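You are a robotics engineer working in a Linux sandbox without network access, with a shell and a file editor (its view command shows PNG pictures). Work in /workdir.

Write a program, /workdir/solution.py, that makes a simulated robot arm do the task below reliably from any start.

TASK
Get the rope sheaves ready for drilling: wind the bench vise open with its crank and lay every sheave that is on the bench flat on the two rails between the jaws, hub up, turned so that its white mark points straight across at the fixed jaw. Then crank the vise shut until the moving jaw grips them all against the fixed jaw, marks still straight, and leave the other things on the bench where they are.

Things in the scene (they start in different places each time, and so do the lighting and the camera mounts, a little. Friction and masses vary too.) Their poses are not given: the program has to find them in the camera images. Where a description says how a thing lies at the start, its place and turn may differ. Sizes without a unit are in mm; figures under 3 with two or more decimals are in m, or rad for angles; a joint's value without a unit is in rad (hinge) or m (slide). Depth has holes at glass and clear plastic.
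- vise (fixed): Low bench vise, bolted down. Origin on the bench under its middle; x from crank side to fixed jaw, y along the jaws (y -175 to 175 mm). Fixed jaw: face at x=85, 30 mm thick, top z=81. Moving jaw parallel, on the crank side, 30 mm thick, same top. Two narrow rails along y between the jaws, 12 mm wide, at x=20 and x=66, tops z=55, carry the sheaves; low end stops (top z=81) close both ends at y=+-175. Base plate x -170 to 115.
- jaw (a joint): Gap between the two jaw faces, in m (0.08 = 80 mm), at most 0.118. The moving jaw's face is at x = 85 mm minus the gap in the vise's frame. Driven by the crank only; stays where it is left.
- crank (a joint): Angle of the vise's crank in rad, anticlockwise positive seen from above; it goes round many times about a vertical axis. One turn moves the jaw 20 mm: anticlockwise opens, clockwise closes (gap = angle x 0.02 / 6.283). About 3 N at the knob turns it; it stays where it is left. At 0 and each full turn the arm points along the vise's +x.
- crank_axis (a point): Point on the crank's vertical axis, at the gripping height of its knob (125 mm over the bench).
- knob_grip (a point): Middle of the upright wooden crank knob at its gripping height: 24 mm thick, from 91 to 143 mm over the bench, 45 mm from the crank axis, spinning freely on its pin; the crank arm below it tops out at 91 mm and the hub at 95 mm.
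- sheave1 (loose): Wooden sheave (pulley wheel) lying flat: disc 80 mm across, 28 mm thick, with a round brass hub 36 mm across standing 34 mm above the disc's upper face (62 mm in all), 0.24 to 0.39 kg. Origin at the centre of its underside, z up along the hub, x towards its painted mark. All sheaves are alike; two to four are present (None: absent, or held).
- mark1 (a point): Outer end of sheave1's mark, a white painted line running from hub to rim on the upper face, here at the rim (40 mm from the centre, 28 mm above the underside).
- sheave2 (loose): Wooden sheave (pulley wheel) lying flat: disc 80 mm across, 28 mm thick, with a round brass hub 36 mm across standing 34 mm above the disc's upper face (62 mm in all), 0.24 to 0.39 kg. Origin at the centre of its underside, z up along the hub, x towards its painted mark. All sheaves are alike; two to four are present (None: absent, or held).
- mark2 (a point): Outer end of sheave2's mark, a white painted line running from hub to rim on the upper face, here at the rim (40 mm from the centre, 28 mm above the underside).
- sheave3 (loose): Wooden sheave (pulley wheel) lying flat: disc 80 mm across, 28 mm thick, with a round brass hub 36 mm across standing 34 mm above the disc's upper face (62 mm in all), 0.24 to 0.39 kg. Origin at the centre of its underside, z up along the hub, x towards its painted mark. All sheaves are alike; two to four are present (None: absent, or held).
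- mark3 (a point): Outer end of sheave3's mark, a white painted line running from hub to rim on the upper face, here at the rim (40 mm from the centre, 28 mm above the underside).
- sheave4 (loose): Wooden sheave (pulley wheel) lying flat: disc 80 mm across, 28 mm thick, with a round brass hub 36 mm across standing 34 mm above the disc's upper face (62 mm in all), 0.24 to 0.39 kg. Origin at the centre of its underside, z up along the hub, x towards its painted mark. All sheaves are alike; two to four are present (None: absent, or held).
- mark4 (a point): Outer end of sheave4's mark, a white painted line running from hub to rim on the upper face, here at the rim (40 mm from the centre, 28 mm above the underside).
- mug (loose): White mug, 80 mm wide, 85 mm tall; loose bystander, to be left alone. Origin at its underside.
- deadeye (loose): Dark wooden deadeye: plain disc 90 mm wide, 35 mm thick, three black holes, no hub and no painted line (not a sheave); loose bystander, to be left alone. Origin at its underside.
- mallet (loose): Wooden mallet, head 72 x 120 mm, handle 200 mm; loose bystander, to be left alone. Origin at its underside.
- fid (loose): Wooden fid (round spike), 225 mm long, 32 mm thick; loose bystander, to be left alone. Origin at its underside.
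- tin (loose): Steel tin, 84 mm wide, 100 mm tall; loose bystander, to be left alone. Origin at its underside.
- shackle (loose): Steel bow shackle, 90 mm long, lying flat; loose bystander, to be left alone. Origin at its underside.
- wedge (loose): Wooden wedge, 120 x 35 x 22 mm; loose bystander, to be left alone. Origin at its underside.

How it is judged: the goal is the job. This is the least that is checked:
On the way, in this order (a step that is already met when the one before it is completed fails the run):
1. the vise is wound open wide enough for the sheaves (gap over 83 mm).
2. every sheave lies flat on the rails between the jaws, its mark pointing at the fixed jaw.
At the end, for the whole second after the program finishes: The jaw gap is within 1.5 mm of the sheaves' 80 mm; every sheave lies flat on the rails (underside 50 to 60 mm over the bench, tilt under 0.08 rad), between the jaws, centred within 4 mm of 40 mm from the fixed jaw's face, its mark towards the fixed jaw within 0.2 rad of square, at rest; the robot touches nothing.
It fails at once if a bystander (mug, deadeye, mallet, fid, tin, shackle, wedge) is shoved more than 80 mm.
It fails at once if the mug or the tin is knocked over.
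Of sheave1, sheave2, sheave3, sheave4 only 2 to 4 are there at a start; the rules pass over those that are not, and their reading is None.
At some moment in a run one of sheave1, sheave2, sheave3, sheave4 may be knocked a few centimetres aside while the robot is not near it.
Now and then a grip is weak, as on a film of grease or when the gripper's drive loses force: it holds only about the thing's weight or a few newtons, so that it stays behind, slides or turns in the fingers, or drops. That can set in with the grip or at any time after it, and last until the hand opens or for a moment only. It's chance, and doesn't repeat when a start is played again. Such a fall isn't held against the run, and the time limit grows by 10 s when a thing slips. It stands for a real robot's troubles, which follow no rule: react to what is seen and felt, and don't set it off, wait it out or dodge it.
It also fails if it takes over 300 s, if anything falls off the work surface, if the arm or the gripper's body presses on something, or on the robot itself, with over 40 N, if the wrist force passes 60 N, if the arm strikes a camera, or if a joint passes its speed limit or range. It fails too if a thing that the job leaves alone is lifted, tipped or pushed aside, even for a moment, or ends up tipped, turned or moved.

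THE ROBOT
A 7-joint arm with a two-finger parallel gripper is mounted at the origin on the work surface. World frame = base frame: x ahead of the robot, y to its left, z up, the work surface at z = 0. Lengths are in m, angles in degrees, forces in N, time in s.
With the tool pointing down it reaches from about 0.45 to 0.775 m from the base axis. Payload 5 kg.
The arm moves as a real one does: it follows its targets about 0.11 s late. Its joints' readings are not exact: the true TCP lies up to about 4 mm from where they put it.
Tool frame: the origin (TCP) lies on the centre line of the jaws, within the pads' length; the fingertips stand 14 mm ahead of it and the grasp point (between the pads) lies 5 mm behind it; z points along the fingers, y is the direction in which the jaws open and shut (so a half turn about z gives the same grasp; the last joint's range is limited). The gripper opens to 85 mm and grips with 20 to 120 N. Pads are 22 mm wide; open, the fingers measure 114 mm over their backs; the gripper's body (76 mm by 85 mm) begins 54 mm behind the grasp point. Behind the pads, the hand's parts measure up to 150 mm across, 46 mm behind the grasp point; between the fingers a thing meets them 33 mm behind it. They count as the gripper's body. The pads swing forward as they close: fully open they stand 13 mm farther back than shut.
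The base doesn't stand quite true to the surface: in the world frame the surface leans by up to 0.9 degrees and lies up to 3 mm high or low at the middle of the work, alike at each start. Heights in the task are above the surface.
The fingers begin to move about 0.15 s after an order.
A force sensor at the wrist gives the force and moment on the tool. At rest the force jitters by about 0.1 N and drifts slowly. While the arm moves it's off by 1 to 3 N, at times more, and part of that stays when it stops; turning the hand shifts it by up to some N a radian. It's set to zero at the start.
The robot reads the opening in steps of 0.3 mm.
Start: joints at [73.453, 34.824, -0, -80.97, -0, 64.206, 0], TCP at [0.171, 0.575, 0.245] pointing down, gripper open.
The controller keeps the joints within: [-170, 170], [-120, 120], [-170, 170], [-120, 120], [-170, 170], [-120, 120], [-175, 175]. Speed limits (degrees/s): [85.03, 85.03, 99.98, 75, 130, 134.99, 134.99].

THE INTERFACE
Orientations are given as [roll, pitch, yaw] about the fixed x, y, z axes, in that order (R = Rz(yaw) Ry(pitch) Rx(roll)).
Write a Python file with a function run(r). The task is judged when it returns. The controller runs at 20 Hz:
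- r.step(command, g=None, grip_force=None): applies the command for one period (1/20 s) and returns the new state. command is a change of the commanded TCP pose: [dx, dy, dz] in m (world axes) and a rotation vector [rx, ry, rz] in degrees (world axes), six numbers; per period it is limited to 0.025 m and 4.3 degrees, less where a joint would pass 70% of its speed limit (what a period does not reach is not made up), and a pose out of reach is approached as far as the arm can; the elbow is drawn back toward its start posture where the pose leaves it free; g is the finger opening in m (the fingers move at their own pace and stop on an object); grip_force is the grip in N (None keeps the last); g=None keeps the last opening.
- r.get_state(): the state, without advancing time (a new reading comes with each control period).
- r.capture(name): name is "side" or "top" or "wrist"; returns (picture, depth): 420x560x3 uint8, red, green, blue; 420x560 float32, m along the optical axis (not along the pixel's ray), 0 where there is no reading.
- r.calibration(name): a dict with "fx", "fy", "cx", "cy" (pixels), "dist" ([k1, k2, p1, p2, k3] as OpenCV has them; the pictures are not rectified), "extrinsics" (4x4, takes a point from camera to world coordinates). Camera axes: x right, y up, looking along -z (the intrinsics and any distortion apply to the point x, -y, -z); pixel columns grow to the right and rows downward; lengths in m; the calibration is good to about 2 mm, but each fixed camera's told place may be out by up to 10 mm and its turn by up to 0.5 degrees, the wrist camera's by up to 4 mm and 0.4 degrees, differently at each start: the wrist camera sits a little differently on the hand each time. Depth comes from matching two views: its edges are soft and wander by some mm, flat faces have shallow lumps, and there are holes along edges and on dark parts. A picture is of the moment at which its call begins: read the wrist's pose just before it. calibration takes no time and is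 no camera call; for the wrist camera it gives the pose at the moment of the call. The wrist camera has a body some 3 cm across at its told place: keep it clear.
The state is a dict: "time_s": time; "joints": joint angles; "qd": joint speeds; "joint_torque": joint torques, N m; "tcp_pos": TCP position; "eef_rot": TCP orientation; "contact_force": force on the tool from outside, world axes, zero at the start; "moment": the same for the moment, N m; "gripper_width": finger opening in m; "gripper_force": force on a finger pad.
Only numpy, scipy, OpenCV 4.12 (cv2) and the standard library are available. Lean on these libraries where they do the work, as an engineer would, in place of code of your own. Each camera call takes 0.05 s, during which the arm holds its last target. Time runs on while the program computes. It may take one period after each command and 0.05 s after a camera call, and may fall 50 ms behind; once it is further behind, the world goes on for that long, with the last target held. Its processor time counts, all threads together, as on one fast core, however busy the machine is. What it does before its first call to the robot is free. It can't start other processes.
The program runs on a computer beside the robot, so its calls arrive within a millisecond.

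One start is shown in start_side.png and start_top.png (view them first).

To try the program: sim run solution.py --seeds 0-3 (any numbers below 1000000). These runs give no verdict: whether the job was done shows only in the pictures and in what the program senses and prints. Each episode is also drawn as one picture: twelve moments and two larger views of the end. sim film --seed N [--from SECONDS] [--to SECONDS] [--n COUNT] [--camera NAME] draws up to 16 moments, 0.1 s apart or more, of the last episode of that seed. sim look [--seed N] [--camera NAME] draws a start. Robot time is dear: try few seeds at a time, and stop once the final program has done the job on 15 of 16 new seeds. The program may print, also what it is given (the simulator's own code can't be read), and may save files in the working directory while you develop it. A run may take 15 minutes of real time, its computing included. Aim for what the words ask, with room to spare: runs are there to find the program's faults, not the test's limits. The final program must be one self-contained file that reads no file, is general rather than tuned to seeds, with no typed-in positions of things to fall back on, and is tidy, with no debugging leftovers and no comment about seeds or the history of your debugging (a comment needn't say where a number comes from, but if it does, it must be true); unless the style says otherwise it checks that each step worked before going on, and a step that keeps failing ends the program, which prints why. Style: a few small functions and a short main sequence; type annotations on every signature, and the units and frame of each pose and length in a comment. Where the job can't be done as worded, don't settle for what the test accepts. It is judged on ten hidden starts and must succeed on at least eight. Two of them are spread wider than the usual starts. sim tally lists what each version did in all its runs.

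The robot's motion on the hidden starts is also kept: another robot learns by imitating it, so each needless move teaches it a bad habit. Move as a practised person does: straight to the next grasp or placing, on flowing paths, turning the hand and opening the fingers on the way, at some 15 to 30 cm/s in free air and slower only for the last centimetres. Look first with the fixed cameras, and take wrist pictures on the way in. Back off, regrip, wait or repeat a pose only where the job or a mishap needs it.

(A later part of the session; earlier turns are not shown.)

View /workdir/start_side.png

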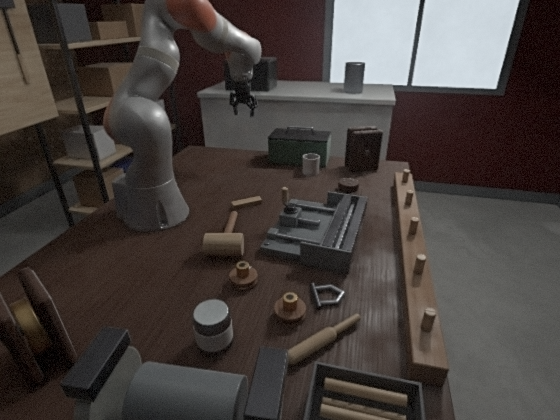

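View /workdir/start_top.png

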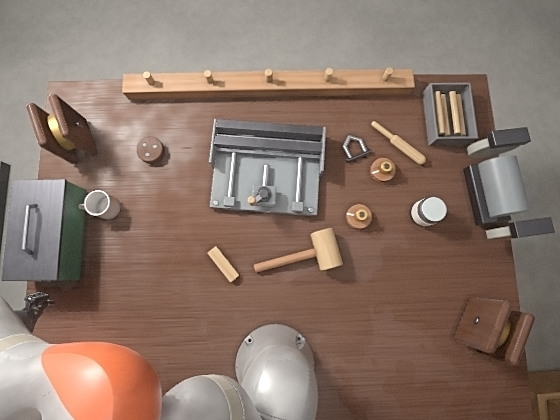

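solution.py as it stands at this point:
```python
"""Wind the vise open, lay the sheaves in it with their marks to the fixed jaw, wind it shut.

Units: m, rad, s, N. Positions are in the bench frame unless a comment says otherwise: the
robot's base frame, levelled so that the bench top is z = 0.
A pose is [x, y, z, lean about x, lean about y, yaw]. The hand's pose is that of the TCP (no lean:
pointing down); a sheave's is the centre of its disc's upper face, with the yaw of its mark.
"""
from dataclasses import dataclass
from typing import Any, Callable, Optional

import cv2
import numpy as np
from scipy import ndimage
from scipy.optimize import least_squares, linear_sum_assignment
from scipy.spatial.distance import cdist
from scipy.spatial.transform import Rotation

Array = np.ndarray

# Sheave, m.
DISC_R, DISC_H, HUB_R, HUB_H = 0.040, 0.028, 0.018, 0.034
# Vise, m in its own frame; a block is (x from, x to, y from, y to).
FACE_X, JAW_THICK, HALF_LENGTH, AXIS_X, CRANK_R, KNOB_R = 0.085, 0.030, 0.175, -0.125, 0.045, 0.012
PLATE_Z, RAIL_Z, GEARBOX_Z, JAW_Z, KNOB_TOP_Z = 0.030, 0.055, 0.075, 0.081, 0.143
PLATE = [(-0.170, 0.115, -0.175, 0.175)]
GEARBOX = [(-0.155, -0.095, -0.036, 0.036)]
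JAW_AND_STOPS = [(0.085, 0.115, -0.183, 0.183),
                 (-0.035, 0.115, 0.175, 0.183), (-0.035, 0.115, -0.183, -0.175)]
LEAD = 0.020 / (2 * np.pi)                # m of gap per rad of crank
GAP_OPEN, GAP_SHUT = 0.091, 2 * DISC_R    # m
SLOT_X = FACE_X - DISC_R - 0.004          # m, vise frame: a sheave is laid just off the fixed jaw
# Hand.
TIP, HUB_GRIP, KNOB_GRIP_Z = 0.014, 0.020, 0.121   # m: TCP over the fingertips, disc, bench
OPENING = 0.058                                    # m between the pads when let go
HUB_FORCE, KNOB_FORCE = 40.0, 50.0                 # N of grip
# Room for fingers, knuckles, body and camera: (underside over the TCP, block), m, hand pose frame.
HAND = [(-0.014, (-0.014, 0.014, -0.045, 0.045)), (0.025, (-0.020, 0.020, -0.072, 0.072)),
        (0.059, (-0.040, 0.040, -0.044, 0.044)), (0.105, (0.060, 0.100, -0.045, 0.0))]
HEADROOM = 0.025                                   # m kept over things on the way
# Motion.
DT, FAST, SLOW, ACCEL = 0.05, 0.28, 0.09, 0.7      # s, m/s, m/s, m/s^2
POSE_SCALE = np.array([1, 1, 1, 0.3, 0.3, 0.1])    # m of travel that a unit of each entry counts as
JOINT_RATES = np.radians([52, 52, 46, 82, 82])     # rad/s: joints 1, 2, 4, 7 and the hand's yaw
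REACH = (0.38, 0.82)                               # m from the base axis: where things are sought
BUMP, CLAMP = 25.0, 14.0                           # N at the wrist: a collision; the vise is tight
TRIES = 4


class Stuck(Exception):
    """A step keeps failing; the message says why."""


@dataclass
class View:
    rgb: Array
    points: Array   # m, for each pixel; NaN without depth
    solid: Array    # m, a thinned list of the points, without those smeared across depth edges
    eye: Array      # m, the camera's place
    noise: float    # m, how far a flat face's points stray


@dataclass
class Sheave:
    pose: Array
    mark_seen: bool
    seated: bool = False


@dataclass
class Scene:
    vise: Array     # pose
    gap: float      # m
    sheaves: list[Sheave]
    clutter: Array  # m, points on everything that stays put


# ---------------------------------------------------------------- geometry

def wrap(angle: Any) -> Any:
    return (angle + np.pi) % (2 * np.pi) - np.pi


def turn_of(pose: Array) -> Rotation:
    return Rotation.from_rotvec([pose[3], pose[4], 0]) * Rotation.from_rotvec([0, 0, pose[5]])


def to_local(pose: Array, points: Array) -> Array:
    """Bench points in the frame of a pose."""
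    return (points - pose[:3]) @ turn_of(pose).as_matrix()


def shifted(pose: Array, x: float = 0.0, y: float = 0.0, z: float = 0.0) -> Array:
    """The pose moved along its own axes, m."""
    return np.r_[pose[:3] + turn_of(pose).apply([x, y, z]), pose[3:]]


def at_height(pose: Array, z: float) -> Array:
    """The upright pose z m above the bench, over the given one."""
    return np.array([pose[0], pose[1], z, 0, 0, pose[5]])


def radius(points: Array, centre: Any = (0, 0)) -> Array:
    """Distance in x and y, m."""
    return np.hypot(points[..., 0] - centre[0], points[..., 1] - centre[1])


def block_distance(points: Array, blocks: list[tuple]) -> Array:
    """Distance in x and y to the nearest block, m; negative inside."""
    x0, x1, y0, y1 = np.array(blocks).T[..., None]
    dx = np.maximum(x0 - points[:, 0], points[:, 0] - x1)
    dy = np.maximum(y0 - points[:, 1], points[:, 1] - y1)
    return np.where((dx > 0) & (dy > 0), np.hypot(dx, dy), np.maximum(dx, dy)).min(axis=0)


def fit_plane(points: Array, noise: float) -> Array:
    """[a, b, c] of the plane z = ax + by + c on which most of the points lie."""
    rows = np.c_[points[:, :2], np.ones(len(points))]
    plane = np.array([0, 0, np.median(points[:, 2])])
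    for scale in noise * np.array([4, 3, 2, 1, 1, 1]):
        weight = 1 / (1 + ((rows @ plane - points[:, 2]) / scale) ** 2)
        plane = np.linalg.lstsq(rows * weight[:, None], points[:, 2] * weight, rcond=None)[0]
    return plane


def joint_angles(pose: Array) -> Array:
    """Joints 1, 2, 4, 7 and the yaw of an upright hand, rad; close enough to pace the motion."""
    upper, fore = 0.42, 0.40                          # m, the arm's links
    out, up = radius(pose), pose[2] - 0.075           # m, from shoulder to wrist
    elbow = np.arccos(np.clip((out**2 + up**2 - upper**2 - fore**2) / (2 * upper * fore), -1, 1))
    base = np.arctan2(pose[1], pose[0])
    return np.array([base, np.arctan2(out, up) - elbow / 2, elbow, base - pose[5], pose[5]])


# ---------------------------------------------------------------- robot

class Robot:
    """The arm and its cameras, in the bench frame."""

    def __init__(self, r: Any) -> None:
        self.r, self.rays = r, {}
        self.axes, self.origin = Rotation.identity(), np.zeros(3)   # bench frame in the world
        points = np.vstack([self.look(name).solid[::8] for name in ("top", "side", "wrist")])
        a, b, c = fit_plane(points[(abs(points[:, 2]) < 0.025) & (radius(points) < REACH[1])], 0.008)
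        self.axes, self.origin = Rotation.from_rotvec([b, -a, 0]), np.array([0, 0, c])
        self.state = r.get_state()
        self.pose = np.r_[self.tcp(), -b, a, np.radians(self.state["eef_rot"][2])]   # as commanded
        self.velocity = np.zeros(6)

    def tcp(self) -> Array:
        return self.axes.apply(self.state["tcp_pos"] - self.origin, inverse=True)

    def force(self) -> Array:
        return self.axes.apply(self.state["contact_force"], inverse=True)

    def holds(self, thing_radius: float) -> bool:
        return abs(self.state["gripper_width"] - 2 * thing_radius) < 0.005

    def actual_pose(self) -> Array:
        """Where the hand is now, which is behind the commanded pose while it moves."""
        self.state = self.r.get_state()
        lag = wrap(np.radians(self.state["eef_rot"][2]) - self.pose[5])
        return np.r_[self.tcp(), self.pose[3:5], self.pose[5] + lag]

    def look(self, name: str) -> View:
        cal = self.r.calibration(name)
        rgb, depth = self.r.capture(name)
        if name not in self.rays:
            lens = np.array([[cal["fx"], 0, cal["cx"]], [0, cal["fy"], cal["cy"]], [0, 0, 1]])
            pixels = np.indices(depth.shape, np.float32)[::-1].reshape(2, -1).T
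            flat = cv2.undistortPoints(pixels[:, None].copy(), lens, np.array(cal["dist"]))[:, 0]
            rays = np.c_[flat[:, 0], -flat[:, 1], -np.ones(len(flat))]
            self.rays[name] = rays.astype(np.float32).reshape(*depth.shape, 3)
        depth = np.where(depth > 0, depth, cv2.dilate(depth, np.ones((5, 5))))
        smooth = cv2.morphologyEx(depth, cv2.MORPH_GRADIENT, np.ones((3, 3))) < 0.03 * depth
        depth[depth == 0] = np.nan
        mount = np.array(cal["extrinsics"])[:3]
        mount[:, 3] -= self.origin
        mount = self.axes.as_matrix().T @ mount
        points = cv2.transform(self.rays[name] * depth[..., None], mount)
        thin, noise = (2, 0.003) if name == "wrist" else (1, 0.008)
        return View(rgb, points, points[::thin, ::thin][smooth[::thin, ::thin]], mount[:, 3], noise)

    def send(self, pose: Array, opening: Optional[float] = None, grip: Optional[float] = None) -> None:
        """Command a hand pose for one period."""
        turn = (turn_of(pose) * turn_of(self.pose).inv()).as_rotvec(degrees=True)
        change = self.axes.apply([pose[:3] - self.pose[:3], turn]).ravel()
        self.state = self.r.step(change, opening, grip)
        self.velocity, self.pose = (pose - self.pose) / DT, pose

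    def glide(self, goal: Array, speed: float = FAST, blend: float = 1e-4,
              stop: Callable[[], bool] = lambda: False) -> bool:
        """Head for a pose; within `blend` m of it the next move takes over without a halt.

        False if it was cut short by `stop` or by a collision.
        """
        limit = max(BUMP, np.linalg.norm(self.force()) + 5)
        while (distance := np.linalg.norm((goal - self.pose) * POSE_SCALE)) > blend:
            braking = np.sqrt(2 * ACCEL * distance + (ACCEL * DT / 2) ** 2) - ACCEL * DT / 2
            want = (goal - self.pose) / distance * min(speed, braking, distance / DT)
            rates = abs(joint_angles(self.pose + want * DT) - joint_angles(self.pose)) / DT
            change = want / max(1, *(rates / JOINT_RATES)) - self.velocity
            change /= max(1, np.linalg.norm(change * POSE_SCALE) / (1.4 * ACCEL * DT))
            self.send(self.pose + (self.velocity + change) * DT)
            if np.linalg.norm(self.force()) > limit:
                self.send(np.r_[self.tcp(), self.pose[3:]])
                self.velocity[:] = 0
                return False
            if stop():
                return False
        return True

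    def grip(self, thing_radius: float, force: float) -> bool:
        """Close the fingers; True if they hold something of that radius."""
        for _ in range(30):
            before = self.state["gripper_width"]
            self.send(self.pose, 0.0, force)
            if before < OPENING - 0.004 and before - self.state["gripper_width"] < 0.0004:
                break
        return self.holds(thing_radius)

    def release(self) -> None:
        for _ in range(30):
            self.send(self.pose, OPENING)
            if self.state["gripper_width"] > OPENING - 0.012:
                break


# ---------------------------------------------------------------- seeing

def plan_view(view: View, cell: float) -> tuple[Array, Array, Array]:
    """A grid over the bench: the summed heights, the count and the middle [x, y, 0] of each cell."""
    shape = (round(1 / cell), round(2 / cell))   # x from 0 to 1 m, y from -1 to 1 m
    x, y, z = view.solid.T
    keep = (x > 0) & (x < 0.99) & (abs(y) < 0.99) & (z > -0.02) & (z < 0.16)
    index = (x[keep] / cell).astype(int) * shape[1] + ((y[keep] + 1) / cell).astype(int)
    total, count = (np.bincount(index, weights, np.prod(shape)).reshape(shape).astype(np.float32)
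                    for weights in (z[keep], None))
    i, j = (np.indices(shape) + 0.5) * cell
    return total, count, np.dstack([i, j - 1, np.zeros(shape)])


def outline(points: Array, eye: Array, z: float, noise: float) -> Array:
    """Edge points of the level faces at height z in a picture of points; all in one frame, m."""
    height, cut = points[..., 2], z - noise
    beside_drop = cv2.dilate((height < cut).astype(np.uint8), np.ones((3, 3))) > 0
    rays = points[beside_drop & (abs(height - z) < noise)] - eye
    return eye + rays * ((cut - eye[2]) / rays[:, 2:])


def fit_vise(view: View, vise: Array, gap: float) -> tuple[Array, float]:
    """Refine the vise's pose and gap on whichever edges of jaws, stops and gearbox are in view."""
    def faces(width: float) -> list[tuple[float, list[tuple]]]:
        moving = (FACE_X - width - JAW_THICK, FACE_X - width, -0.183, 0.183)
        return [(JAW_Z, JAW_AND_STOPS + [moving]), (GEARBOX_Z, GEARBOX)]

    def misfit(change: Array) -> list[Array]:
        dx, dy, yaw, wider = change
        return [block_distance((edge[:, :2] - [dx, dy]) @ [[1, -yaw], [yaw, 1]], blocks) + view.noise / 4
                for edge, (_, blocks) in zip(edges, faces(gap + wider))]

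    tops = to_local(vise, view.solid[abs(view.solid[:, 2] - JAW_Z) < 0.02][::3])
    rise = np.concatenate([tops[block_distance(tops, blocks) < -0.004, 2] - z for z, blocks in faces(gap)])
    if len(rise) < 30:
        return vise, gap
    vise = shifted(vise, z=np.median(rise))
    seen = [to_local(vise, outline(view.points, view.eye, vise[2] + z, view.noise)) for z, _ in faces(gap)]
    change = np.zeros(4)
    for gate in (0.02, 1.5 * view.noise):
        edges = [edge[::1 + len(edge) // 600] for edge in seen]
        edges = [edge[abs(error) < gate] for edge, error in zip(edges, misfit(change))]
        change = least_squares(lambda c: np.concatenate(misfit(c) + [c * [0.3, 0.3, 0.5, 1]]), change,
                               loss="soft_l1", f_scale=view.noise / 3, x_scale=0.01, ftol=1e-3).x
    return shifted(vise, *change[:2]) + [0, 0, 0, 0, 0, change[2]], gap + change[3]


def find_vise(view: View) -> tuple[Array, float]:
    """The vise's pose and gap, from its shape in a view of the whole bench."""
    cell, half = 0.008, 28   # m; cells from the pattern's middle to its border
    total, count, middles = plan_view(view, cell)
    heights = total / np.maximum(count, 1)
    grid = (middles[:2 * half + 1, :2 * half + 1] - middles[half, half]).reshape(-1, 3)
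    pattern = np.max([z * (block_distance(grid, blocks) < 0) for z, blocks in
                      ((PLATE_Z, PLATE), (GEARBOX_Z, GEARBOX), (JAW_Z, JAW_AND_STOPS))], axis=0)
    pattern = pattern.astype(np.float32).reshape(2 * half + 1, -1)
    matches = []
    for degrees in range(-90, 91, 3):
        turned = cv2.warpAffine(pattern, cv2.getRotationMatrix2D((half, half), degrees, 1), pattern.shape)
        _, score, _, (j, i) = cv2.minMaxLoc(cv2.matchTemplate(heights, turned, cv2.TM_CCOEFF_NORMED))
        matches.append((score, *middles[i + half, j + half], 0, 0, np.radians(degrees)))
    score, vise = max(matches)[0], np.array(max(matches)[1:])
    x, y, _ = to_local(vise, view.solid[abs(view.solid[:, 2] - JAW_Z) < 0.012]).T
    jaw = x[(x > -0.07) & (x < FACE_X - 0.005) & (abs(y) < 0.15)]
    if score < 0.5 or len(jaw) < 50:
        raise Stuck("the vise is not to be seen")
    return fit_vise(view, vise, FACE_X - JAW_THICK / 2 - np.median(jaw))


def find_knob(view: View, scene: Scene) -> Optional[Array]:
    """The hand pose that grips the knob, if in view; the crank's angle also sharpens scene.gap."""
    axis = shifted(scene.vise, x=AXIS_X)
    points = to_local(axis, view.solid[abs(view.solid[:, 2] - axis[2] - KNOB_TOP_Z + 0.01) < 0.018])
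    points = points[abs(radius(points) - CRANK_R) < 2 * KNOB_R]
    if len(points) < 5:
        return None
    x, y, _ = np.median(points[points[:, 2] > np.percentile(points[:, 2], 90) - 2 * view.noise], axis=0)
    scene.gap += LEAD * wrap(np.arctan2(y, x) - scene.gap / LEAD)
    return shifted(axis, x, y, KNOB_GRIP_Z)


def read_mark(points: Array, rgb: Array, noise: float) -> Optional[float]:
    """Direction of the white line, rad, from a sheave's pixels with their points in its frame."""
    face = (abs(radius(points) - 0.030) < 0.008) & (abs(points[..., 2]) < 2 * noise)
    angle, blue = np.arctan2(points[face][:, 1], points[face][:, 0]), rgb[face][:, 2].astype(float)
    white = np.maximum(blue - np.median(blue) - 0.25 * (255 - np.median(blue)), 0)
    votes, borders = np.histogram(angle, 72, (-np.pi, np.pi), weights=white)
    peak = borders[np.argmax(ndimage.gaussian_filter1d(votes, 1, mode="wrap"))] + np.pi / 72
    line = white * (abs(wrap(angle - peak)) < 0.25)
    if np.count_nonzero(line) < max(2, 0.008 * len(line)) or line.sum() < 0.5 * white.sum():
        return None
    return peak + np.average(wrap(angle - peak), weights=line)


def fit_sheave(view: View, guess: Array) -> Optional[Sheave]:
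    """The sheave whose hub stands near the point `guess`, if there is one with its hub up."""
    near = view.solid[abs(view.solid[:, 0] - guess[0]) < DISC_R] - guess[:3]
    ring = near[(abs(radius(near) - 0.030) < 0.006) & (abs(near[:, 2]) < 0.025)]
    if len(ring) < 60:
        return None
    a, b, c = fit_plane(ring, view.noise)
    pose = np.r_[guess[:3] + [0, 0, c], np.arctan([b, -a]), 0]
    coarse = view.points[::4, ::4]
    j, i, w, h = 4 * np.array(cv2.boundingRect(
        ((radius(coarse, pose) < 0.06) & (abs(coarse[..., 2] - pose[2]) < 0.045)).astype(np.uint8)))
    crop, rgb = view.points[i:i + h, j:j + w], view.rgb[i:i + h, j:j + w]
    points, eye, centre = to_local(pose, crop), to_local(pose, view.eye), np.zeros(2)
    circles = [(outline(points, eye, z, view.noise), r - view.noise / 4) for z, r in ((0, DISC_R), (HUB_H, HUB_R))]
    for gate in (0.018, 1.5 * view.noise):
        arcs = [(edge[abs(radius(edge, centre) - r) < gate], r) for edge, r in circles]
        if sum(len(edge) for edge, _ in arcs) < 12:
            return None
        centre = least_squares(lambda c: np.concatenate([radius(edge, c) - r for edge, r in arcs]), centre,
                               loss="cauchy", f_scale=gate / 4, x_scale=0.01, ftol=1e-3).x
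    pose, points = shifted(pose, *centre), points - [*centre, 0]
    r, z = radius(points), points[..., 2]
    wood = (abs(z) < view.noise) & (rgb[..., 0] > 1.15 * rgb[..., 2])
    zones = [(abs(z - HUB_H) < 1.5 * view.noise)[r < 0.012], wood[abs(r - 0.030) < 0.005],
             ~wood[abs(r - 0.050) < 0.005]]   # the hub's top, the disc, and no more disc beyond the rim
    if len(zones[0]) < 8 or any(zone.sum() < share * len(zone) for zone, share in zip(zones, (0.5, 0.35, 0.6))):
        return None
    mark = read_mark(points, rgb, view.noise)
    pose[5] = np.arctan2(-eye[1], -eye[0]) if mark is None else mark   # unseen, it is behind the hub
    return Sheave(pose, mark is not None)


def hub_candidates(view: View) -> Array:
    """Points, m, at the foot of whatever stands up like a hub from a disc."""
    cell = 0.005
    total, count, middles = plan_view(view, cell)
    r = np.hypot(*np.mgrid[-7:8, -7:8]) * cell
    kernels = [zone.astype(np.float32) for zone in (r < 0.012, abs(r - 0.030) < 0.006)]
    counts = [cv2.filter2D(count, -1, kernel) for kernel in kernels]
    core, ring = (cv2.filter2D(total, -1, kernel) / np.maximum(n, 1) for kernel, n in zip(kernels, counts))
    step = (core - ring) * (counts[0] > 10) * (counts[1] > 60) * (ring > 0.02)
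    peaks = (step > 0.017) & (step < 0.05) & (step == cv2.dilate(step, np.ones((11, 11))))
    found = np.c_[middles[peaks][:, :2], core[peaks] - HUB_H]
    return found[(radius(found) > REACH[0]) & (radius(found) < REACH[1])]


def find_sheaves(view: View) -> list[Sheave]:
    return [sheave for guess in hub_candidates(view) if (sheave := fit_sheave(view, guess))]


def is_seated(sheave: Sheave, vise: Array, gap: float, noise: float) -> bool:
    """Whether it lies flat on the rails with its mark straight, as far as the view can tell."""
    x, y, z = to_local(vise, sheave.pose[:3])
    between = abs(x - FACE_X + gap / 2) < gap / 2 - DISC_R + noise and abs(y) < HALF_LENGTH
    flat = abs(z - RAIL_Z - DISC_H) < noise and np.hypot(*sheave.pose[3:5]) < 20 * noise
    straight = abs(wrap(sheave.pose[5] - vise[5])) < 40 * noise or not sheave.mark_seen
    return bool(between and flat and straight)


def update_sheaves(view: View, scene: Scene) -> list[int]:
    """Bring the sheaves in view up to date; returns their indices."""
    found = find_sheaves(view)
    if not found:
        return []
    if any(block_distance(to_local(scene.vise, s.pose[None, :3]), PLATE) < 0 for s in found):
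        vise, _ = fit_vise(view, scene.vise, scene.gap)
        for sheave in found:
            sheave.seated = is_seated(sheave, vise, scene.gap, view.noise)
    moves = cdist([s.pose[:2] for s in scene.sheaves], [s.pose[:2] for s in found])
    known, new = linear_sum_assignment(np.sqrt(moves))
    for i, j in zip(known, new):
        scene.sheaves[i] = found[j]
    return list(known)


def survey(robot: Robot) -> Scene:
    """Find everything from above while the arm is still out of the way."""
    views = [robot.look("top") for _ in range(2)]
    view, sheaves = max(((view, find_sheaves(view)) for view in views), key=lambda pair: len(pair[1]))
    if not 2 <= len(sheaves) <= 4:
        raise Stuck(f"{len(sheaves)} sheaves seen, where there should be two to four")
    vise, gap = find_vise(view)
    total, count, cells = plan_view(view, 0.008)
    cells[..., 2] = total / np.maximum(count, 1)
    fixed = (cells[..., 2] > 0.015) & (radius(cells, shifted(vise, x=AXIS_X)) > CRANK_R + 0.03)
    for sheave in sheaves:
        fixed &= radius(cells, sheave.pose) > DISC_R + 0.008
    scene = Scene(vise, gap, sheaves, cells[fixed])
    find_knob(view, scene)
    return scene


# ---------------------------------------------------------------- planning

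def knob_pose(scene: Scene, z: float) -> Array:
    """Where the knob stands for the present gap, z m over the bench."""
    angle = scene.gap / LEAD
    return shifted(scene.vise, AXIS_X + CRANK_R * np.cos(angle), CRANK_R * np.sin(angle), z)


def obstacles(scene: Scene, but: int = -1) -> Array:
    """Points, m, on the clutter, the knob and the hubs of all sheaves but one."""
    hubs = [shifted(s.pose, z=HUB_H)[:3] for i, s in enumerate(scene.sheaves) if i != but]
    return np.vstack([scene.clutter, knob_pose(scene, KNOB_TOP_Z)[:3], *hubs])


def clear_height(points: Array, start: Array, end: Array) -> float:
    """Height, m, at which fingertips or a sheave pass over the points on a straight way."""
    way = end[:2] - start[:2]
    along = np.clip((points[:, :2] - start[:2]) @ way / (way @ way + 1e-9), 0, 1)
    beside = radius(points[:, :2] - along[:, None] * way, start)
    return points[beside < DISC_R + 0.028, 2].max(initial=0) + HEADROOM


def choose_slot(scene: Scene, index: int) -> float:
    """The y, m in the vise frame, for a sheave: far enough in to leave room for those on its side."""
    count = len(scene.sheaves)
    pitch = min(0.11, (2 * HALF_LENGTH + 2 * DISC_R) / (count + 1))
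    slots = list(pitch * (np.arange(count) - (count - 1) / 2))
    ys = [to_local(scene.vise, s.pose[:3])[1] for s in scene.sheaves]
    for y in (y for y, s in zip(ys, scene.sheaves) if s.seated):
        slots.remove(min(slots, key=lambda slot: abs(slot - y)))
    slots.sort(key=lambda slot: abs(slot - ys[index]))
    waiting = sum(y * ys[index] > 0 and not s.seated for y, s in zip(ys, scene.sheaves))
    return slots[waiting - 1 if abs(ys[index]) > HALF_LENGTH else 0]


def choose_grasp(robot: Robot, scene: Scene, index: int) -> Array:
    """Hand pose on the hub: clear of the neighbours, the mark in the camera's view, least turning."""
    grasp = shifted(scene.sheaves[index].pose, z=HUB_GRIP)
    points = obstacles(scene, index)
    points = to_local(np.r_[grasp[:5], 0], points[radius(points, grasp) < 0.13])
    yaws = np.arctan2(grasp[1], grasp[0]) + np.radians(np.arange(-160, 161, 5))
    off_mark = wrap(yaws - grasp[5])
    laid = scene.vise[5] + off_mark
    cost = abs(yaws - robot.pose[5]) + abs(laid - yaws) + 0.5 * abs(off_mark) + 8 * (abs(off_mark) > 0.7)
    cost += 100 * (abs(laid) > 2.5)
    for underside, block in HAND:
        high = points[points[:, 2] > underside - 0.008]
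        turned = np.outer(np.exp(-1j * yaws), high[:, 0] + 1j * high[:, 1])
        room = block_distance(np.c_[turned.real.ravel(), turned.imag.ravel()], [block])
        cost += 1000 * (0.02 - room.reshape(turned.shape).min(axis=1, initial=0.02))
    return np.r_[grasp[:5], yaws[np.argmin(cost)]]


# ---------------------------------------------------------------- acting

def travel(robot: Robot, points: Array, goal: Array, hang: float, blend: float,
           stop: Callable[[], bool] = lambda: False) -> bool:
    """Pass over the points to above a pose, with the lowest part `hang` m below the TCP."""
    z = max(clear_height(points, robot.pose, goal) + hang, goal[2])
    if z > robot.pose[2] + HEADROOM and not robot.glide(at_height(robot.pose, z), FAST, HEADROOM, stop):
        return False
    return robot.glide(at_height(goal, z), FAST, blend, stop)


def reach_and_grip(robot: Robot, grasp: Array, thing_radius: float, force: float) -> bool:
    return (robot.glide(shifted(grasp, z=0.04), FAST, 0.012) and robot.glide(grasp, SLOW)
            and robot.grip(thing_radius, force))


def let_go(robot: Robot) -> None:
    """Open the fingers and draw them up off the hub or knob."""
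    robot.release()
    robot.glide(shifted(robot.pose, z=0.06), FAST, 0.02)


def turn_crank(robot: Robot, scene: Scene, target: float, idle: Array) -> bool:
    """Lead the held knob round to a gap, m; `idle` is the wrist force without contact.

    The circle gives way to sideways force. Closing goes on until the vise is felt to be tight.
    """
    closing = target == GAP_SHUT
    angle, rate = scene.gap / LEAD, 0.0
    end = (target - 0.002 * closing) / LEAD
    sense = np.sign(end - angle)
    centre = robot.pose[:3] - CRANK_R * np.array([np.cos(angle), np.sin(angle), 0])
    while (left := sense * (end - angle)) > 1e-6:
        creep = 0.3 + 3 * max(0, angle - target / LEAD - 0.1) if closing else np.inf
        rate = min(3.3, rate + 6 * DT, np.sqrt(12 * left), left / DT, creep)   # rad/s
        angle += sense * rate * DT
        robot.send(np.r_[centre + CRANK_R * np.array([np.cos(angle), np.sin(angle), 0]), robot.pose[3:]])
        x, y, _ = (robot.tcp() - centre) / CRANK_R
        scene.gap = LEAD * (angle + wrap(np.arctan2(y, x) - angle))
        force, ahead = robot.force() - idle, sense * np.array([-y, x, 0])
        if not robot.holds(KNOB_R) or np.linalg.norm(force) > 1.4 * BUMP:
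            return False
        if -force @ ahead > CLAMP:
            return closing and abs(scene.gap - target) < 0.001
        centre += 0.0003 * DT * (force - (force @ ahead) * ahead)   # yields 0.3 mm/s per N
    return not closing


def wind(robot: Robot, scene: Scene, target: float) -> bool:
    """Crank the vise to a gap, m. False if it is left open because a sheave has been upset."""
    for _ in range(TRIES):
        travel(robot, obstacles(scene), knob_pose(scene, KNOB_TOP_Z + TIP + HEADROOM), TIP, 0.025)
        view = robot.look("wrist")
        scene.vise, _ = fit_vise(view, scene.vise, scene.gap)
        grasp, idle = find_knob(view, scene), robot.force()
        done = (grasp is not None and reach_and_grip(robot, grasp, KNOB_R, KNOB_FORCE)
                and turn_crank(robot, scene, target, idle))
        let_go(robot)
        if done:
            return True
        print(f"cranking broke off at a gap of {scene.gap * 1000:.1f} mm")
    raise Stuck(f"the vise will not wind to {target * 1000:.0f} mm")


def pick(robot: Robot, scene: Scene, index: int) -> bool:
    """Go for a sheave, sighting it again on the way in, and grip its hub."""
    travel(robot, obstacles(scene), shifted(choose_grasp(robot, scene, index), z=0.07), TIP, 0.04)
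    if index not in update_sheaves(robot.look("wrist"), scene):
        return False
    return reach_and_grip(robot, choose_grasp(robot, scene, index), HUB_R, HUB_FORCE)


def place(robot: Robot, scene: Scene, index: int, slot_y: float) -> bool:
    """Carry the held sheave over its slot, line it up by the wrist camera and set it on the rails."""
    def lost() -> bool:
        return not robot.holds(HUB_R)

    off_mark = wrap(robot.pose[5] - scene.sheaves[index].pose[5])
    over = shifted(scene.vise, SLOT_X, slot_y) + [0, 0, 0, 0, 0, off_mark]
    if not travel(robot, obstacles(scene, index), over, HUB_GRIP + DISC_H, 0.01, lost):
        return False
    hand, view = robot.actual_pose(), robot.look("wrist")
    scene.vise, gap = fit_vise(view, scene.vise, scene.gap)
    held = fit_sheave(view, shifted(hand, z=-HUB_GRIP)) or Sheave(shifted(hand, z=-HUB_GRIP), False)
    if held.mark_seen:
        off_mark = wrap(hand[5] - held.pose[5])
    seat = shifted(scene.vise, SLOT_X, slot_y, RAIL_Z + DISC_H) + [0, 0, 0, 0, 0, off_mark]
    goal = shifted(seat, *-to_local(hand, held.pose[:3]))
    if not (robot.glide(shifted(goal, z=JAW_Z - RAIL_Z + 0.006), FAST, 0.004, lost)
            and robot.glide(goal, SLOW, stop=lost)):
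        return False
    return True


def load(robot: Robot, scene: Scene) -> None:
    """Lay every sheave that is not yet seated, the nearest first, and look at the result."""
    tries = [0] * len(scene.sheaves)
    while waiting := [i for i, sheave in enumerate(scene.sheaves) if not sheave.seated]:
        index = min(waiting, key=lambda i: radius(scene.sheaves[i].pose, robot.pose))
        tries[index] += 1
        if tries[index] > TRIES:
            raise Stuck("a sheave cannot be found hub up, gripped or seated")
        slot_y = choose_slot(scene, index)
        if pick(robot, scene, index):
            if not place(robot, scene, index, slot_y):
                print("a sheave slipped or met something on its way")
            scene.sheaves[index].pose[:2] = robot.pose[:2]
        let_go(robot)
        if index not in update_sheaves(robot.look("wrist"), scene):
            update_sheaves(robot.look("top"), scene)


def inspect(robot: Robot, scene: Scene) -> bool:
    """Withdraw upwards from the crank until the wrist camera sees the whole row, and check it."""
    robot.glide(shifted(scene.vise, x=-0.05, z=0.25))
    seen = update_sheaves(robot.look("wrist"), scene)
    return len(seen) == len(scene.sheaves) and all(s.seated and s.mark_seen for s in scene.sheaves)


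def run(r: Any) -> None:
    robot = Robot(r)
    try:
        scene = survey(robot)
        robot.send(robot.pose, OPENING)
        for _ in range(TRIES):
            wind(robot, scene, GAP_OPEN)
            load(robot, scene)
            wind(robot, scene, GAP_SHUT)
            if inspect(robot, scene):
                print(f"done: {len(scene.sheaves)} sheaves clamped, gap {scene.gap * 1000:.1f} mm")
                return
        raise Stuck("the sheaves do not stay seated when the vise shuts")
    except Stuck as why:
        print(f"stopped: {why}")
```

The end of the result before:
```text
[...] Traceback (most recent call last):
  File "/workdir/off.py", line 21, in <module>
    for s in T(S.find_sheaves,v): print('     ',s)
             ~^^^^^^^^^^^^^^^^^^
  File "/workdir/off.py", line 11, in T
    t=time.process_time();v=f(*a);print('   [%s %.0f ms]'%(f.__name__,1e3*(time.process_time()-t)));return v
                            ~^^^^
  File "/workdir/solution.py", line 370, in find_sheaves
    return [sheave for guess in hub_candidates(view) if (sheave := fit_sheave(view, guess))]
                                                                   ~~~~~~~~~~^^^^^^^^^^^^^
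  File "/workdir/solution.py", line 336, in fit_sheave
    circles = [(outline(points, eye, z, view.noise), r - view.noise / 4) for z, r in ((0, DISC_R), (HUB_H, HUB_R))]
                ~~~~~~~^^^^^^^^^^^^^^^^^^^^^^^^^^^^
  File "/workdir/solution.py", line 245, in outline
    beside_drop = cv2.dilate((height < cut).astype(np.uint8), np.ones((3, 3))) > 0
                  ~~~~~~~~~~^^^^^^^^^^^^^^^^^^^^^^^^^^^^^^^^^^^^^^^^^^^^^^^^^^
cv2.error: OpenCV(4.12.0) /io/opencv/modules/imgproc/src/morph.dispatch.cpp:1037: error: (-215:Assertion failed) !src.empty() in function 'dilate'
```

```bash
cd /workdir; python3 - <<'E'
s=open('solution.py').read()
def rep(a,b):
    global s
    assert s.count(a)==1,a
    s=s.replace(a,b)
rep("""    rise = np.concatenate([tops""","""    tops = tops[radius(tops, (AXIS_X, 0)) > 0.028]   # the crank's hub hides the gearbox's middle
    rise = np.concatenate([tops""")
rep("""    pose = np.r_[guess[:3] + [0, 0, c], np.arctan([b, -a]), 0]
""","""    if np.hypot(a, b) > 1 or np.mean(abs(ring @ [a, b, -1] + c) < view.noise) < 0.5:
        return None
    lean = np.arctan([b, -a]) * (np.hypot(a, b) > view.least_lean)
    pose = np.r_[guess[:3] + [0, 0, c], lean, 0]
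""")
rep("(abs(coarse[..., 2] - pose[2]) < 0.045)).astype(np.uint8)))\n","(abs(coarse[..., 2] - pose[2]) < 0.045)).astype(np.uint8)))\n    if w == 0:\n        return None\n")
rep("a, b, c = fit_plane(ring, view.noise)","a, b, c = fit_plane(ring[::1 + len(ring) // 400], view.noise)")
rep("""    rgb: Array
    points: Array   # m, for each pixel; NaN without depth
    solid: Array    # m, a thinned list of the points, without those smeared across depth edges
    eye: Array      # m, the camera's place
    noise: float    # m, how far a flat face's points stray
""","""    rgb: Array
    points: Array       # m, for each pixel; NaN without depth
    solid: Array        # m, a thinned list of the points, without those smeared across depth edges
    eye: Array          # m, the camera's place
    noise: float        # m, how far a flat face's points stray
    least_lean: float   # rad, the smallest lean of a sheave that stands out from the noise
""")
rep("""        thin, noise = (2, 0.003) if name == "wrist" else (1, 0.008)
        return View(rgb, points, points[::thin, ::thin][smooth[::thin, ::thin]], mount[:, 3], noise)""",
"""        thin, *quality = (2, 0.003, 0.05) if name == "wrist" else (1, 0.008, 0.3)
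        return View(rgb, points, points[::thin, ::thin][smooth[::thin, ::thin]], mount[:, 3], *quality)""")
rep("np.hypot(*sheave.pose[3:5]) < 20 * noise","not sheave.pose[3:5].any()")
open('solution.py','w').write(s)
E
export OMP_NUM_THREADS=1 OPENBLAS_NUM_THREADS=1; python3 -m cProfile -s tottime off.py | head -135
```

```text
   [Robot 136 ms]
   [survey 387 ms]
[-0.0109  0.0056  0.    ] [0.     0.     0.0013] [ 0.5929  0.0108  0.0007  0.      0.     -0.1221] 0.038146378513900334 0.03882606082634683
Sheave(pose=array([ 0.3659,  0.3814,  0.0295,  0.    ,  0.    , -0.166 ]), mark_seen=True, seated=False)
Sheave(pose=array([ 0.5514, -0.2425,  0.0279,  0.    , -0.    ,  2.4238]), mark_seen=True, seated=False)
Sheave(pose=array([ 0.6118,  0.3131,  0.0289,  0.    , -0.    ,  1.3891]), mark_seen=True, seated=False)
   [Robot 99 ms]
   [survey 277 ms]
[-0.0074  0.0027  0.    ] [ 0.      0.     -0.0018] [ 0.6362 -0.0297 -0.0036  0.      0.      0.1022] 0.02851596641917462 0.026975626182962082
Sheave(pose=array([0.3929, 0.3651, 0.0258, 0.    , 0.    , 1.2825]), mark_seen=True, seated=False)
Sheave(pose=array([ 0.4302, -0.4451,  0.0241, -0.    ,  0.    ,  1.9518]), mark_seen=True, seated=False)
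Sheave(pose=array([ 0.4829,  0.2572,  0.0269,  0.    , -0.    , -2.7362]), mark_seen=True, seated=False)
Sheave(pose=array([ 0.5105, -0.3007,  0.0255, -0.    , -0.    ,  2.5385]), mark_seen=True, seated=False)
   [look 5 ms]
   [fit_vise 11 ms]
  W [ 0.6433 -0.0446 -0.0032  0.      0.      0.1044] 0.02862513950918413 [ 0.4786 -0.0344  0.1178  0.      0.      0.1044] 0.028009030585074274
   [find_sheaves 56 ms]
      Sheave(pose=array([ 0.4001,  0.3516,  0.0288, -0.    ,  0.    ,  1.928 ]), mark_seen=False, seated=False)
      Sheave(pose=array([ 0.4853,  0.2406,  0.0292,  0.    ,  0.    , -2.7972]), mark_seen=True, seated=False)
   [look 5 ms]
   [fit_vise 8 ms]
  W [ 0.6425 -0.0463  0.0025  0.      0.      0.0991] 0.02656982523949318 [ 0.4796 -0.0372  0.1235  0.      0.      0.0991] 0.028067800489880203
   [find_sheaves 73 ms]
      Sheave(pose=array([ 0.4853,  0.2414,  0.0294,  0.    ,  0.    , -2.78  ]), mark_seen=True, seated=False)
   [look 7 ms]
   [fit_vise 8 ms]
  W [ 0.6426 -0.0459  0.0029  0.      0.      0.1056] 0.028067800489880203 [ 0.4816 -0.039   0.1239  0.      0.      0.1056] 0.028069993381663723
   [find_sheaves 91 ms]
      Sheave(pose=array([ 0.4859,  0.2411,  0.0296,  0.    ,  0.    , -2.798 ]), mark_seen=True, seated=False)
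      Sheave(pose=array([ 0.5126, -0.3101,  0.0319, -0.    , -0.    ,  2.6002]), mark_seen=True, seated=False)
   [look 4 ms]
   [fit_vise 7 ms]
  W [ 0.6433 -0.0458  0.003   0.      0.      0.1083] 0.028069993381663723 [ 0.4823 -0.0389  0.124   0.      0.      0.1083] 0.028041693247481198
   [find_sheaves 63 ms]
   [look 4 ms]
   [fit_vise 9 ms]
  W [ 0.6427 -0.0459  0.0033  0.      0.      0.1112] 0.028253507748169517 [ 0.4836 -0.0405  0.1243  0.      0.      0.1112] 0.02803521474489423
   [find_sheaves 91 ms]
      Sheave(pose=array([ 0.4019,  0.3526,  0.0295, -0.    ,  0.    ,  2.2456]), mark_seen=False, seated=False)
      Sheave(pose=array([ 0.4343, -0.4605,  0.0338, -0.    ,  0.    ,  1.9007]), mark_seen=True, seated=False)
      Sheave(pose=array([ 0.4855,  0.2404,  0.0292, -0.    ,  0.    , -2.7847]), mark_seen=True, seated=False)
      Sheave(pose=array([ 0.5126, -0.3128,  0.0328, -0.    ,  0.    ,  2.5456]), mark_seen=True, seated=False)
   [look 4 ms]
   [fit_vise 11 ms]
  W [ 0.6444 -0.0472  0.0033  0.      0.      0.1098] 0.027908046772672345 None 0.02803521474489423
   [find_sheaves 71 ms]
   [look 4 ms]
   [fit_vise 9 ms]
  W [ 0.6435 -0.0483  0.0028  0.      0.      0.1097] 0.028752111909002884 None 0.02803521474489423
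   [find_sheaves 41 ms]
      Sheave(pose=array([ 0.4001,  0.3482,  0.0285, -0.    ,  0.    ,  1.3625]), mark_seen=True, seated=False)
      Sheave(pose=array([ 0.4852,  0.2374,  0.0293, -0.    ,  0.    , -2.7935]), mark_seen=True, seated=False)
   [look 3 ms]
   [fit_vise 8 ms]
  W [ 0.6437 -0.0491  0.0029  0.      0.      0.111 ] 0.028337080549587085 None 0.02803521474489423
   [find_sheaves 33 ms]
      Sheave(pose=array([ 0.4004,  0.3475,  0.0283, -0.    , -0.    ,  1.3542]), mark_seen=True, seated=False)
      Sheave(pose=array([ 0.4857,  0.2371,  0.0293, -0.    ,  0.    , -2.7971]), mark_seen=True, seated=False)
   [look 3 ms]
   [fit_vise 7 ms]
  W [ 0.6444 -0.0491  0.0026  0.      0.      0.1123] 0.02797856203792322 None 0.02803521474489423
   [find_sheaves 22 ms]
      Sheave(pose=array([ 0.4007,  0.3478,  0.0284, -0.    , -0.    ,  2.6825]), mark_seen=False, seated=False)
   [Robot 109 ms]
   [survey 297 ms]
[-0.0134 -0.0048  0.    ] [0.     0.     0.0009] [ 0.5935  0.0491  0.0013  0.      0.     -0.0739] 0.03380951059553349 0.03366868258928859
Sheave(pose=array([ 0.5722, -0.2995,  0.0304, -0.    ,  0.    , -2.4663]), mark_seen=True, seated=False)
Sheave(pose=array([ 0.5773,  0.4111,  0.0306,  0.    , -0.    , -0.5108]), mark_seen=True, seated=False)
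   [Robot 82 ms]
   [survey 291 ms]
[-0.0134  0.0038  0.    ] [ 0.      0.     -0.0025] [ 0.6072 -0.1029 -0.0039  0.      0.     -0.0935] 0.03380301458676933 0.033803664821566104
Sheave(pose=array([ 0.3411, -0.3347,  0.026 , -0.    ,  0.    ,  1.8015]), mark_seen=True, seated=False)
Sheave(pose=array([ 0.4199,  0.3839,  0.0273,  0.    , -0.    , -2.2799]), mark_seen=True, seated=False)
Sheave(pose=array([ 0.4703, -0.3873,  0.0258, -0.    , -0.    ,  2.6636]), mark_seen=True, seated=False)
   [Robot 79 ms]
   [survey 241 ms]
[-0.0103  0.0003  0.    ] [ 0.      0.     -0.0007] [ 0.6186  0.0004 -0.0035  0.      0.     -0.0657] 0.028314803128057783 0.02527793682333197
Sheave(pose=array([ 0.363 , -0.4551,  0.025 , -0.    , -0.    ,  0.6272]), mark_seen=True, seated=False)
Sheave(pose=array([ 0.3788,  0.2868,  0.0223, -0.    ,  0.    , -0.5533]), mark_seen=True, seated=False)
Sheave(pose=array([ 0.5305, -0.2474,  0.0254, -0.    , -0.    , -2.175 ]), mark_seen=True, seated=False)
   [Robot 86 ms]
   [survey 470 ms]
[-0.0142  0.0007  0.    ] [0.     0.     0.0032] [ 0.6397 -0.0267 -0.0023  0.      0.      0.0554] 0.03923174112423644 0.03869069940402969
Sheave(pose=array([0.379 , 0.2821, 0.0274, 0.    , 0.    , 0.3088]), mark_seen=True, seated=False)
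Sheave(pose=array([ 0.4343, -0.2914,  0.0264, -0.    ,  0.    ,  2.7969]), mark_seen=True, seated=False)
Sheave(pose=array([ 0.4466, -0.4391,  0.0259, -0.    , -0.    , -2.1413]), mark_seen=True, seated=False)
Sheave(pose=array([ 0.5551,  0.2172,  0.028 , -0.    , -0.    , -1.2824]), mark_seen=True, seated=False)
         1704413 function calls (1679516 primitive calls) in 4.315 seconds

   Ordered by: internal time

   ncalls  tottime  percall  cumtime  percall filename:lineno(function)
      427    0.495    0.001    1.848    0.004 solution.py:325(fit_sheave)
       18    0.272    0.015    0.272    0.015 {undistortPoints}
       84    0.241    0.003    0.241    0.003 {filter2D}
       45    0.240    0.005    0.706    0.016 solution.py:165(look)
    91/88    0.208    0.002    0.213    0.002 {built-in method _imp.create_dynamic}
      732    0.202    0.000    0.202    0.000 {matchTemplate}
    16771    0.158    0.000    0.158    0.000 solution.py:103(radius)
      626    0.081    0.000    0.101    0.000 solution.py:243(outline)
        7    0.076    0.011    0.076    0.011 {built-in method _pickle.load}
       39    0.075    0.002    0.123    0.003 solution.py:231(plan_view)
     5355    0.074    0.000    0.074    0.000 {built-in method builtins.abs}
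     1045    0.065    0.000    0.090    0.000 _index_tricks_impl.py:344(__getitem__)
     1001    0.064    0.000    0.064    0.000 {method 'read' of '_io.BufferedReader' objects}
     2082    0.061    0.000    0.090    0.000 _linalg.py:2442(lstsq)
       45    0.056    0.001    0.056    0.001 {transform}
      616    0.047    0.000    0.724    0.001 trf.py:415(trf_no_bounds)
      505    0.044    0.000    0.044    0.000 {built-in method marshal.loads}
    28425    0.043    0.000    0.043    0.000 {method 'reduce' of 'numpy.ufunc' objects}
      347    0.040    0.000    0.175    0.001 solution.py:116(fit_plane)
     1546    0.036    0.000    0.042    0.000 solution.py:108(block_distance)
    26002    0.036    0.000    0.039    0.000 {built-in method numpy.array}
     2542    0.036    0.000    0.372    0.000 _numdiff.py:278(approx_derivative)
     1926    0.036    0.000    0.082    0.000 _decomp_svd.py:16(svd)
    11462    0.031    0.000    0.055    0.000 _linalg.py:2623(norm)
     2542    0.030    0.000    0.192    0.000 _numdiff.py:663(_dense_difference)
    23831    0.030    0.000    0.030    0.000 {method 'astype' of 'numpy.ndarray' objects}
     1035    0.029    0.000    0.029    0.000 solution.py:84(turn_of)
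      674    0.028    0.000    0.047    0.000 solution.py:88(to_local)
     3984    0.028    0.000    0.028    0.000 {method 'copy' of 'numpy.ndarray' objects}
     6932    0.027    0.000    0.057    0.000 fromnumeric.py:1533(resize)
     7223    0.027    0.000    0.071    0.000 solution.py:348(<lambda>)
   115591    0.024    0.000    0.030    0.000 {built-in method builtins.isinstance}
     5097    0.023    0.000    0.056    0.000 least_squares.py:234(loss_function)
    17368    0.022    0.000    0.022    0.000 {method 'dot' of 'numpy.ndarray' objects}
     2542    0.022    0.000    0.036    0.000 common.py:720(scale_for_robust_loss_function)
       12    0.022    0.002    0.430    0.036 solution.py:278(find_vise)
      692    0.021    0.000    0.021    0.000 {dilate}
      616    0.021    0.000    1.003    0.002 least_squares.py:266(least_squares)
     2542    0.020    0.000    0.022    0.000 _numdiff.py:147(_compute_absolute_step)
       45    0.020    0.000    0.020    0.000 {morphologyEx}
    91/74    0.019    0.000    0.081    0.001 {built-in method _imp.exec_dynamic}
     4819    0.019    0.000    0.019    0.000 least_squares.py:204(cauchy)
      117    0.018    0.000    0.022    0.000 solution.py:237(<genexpr>)
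```

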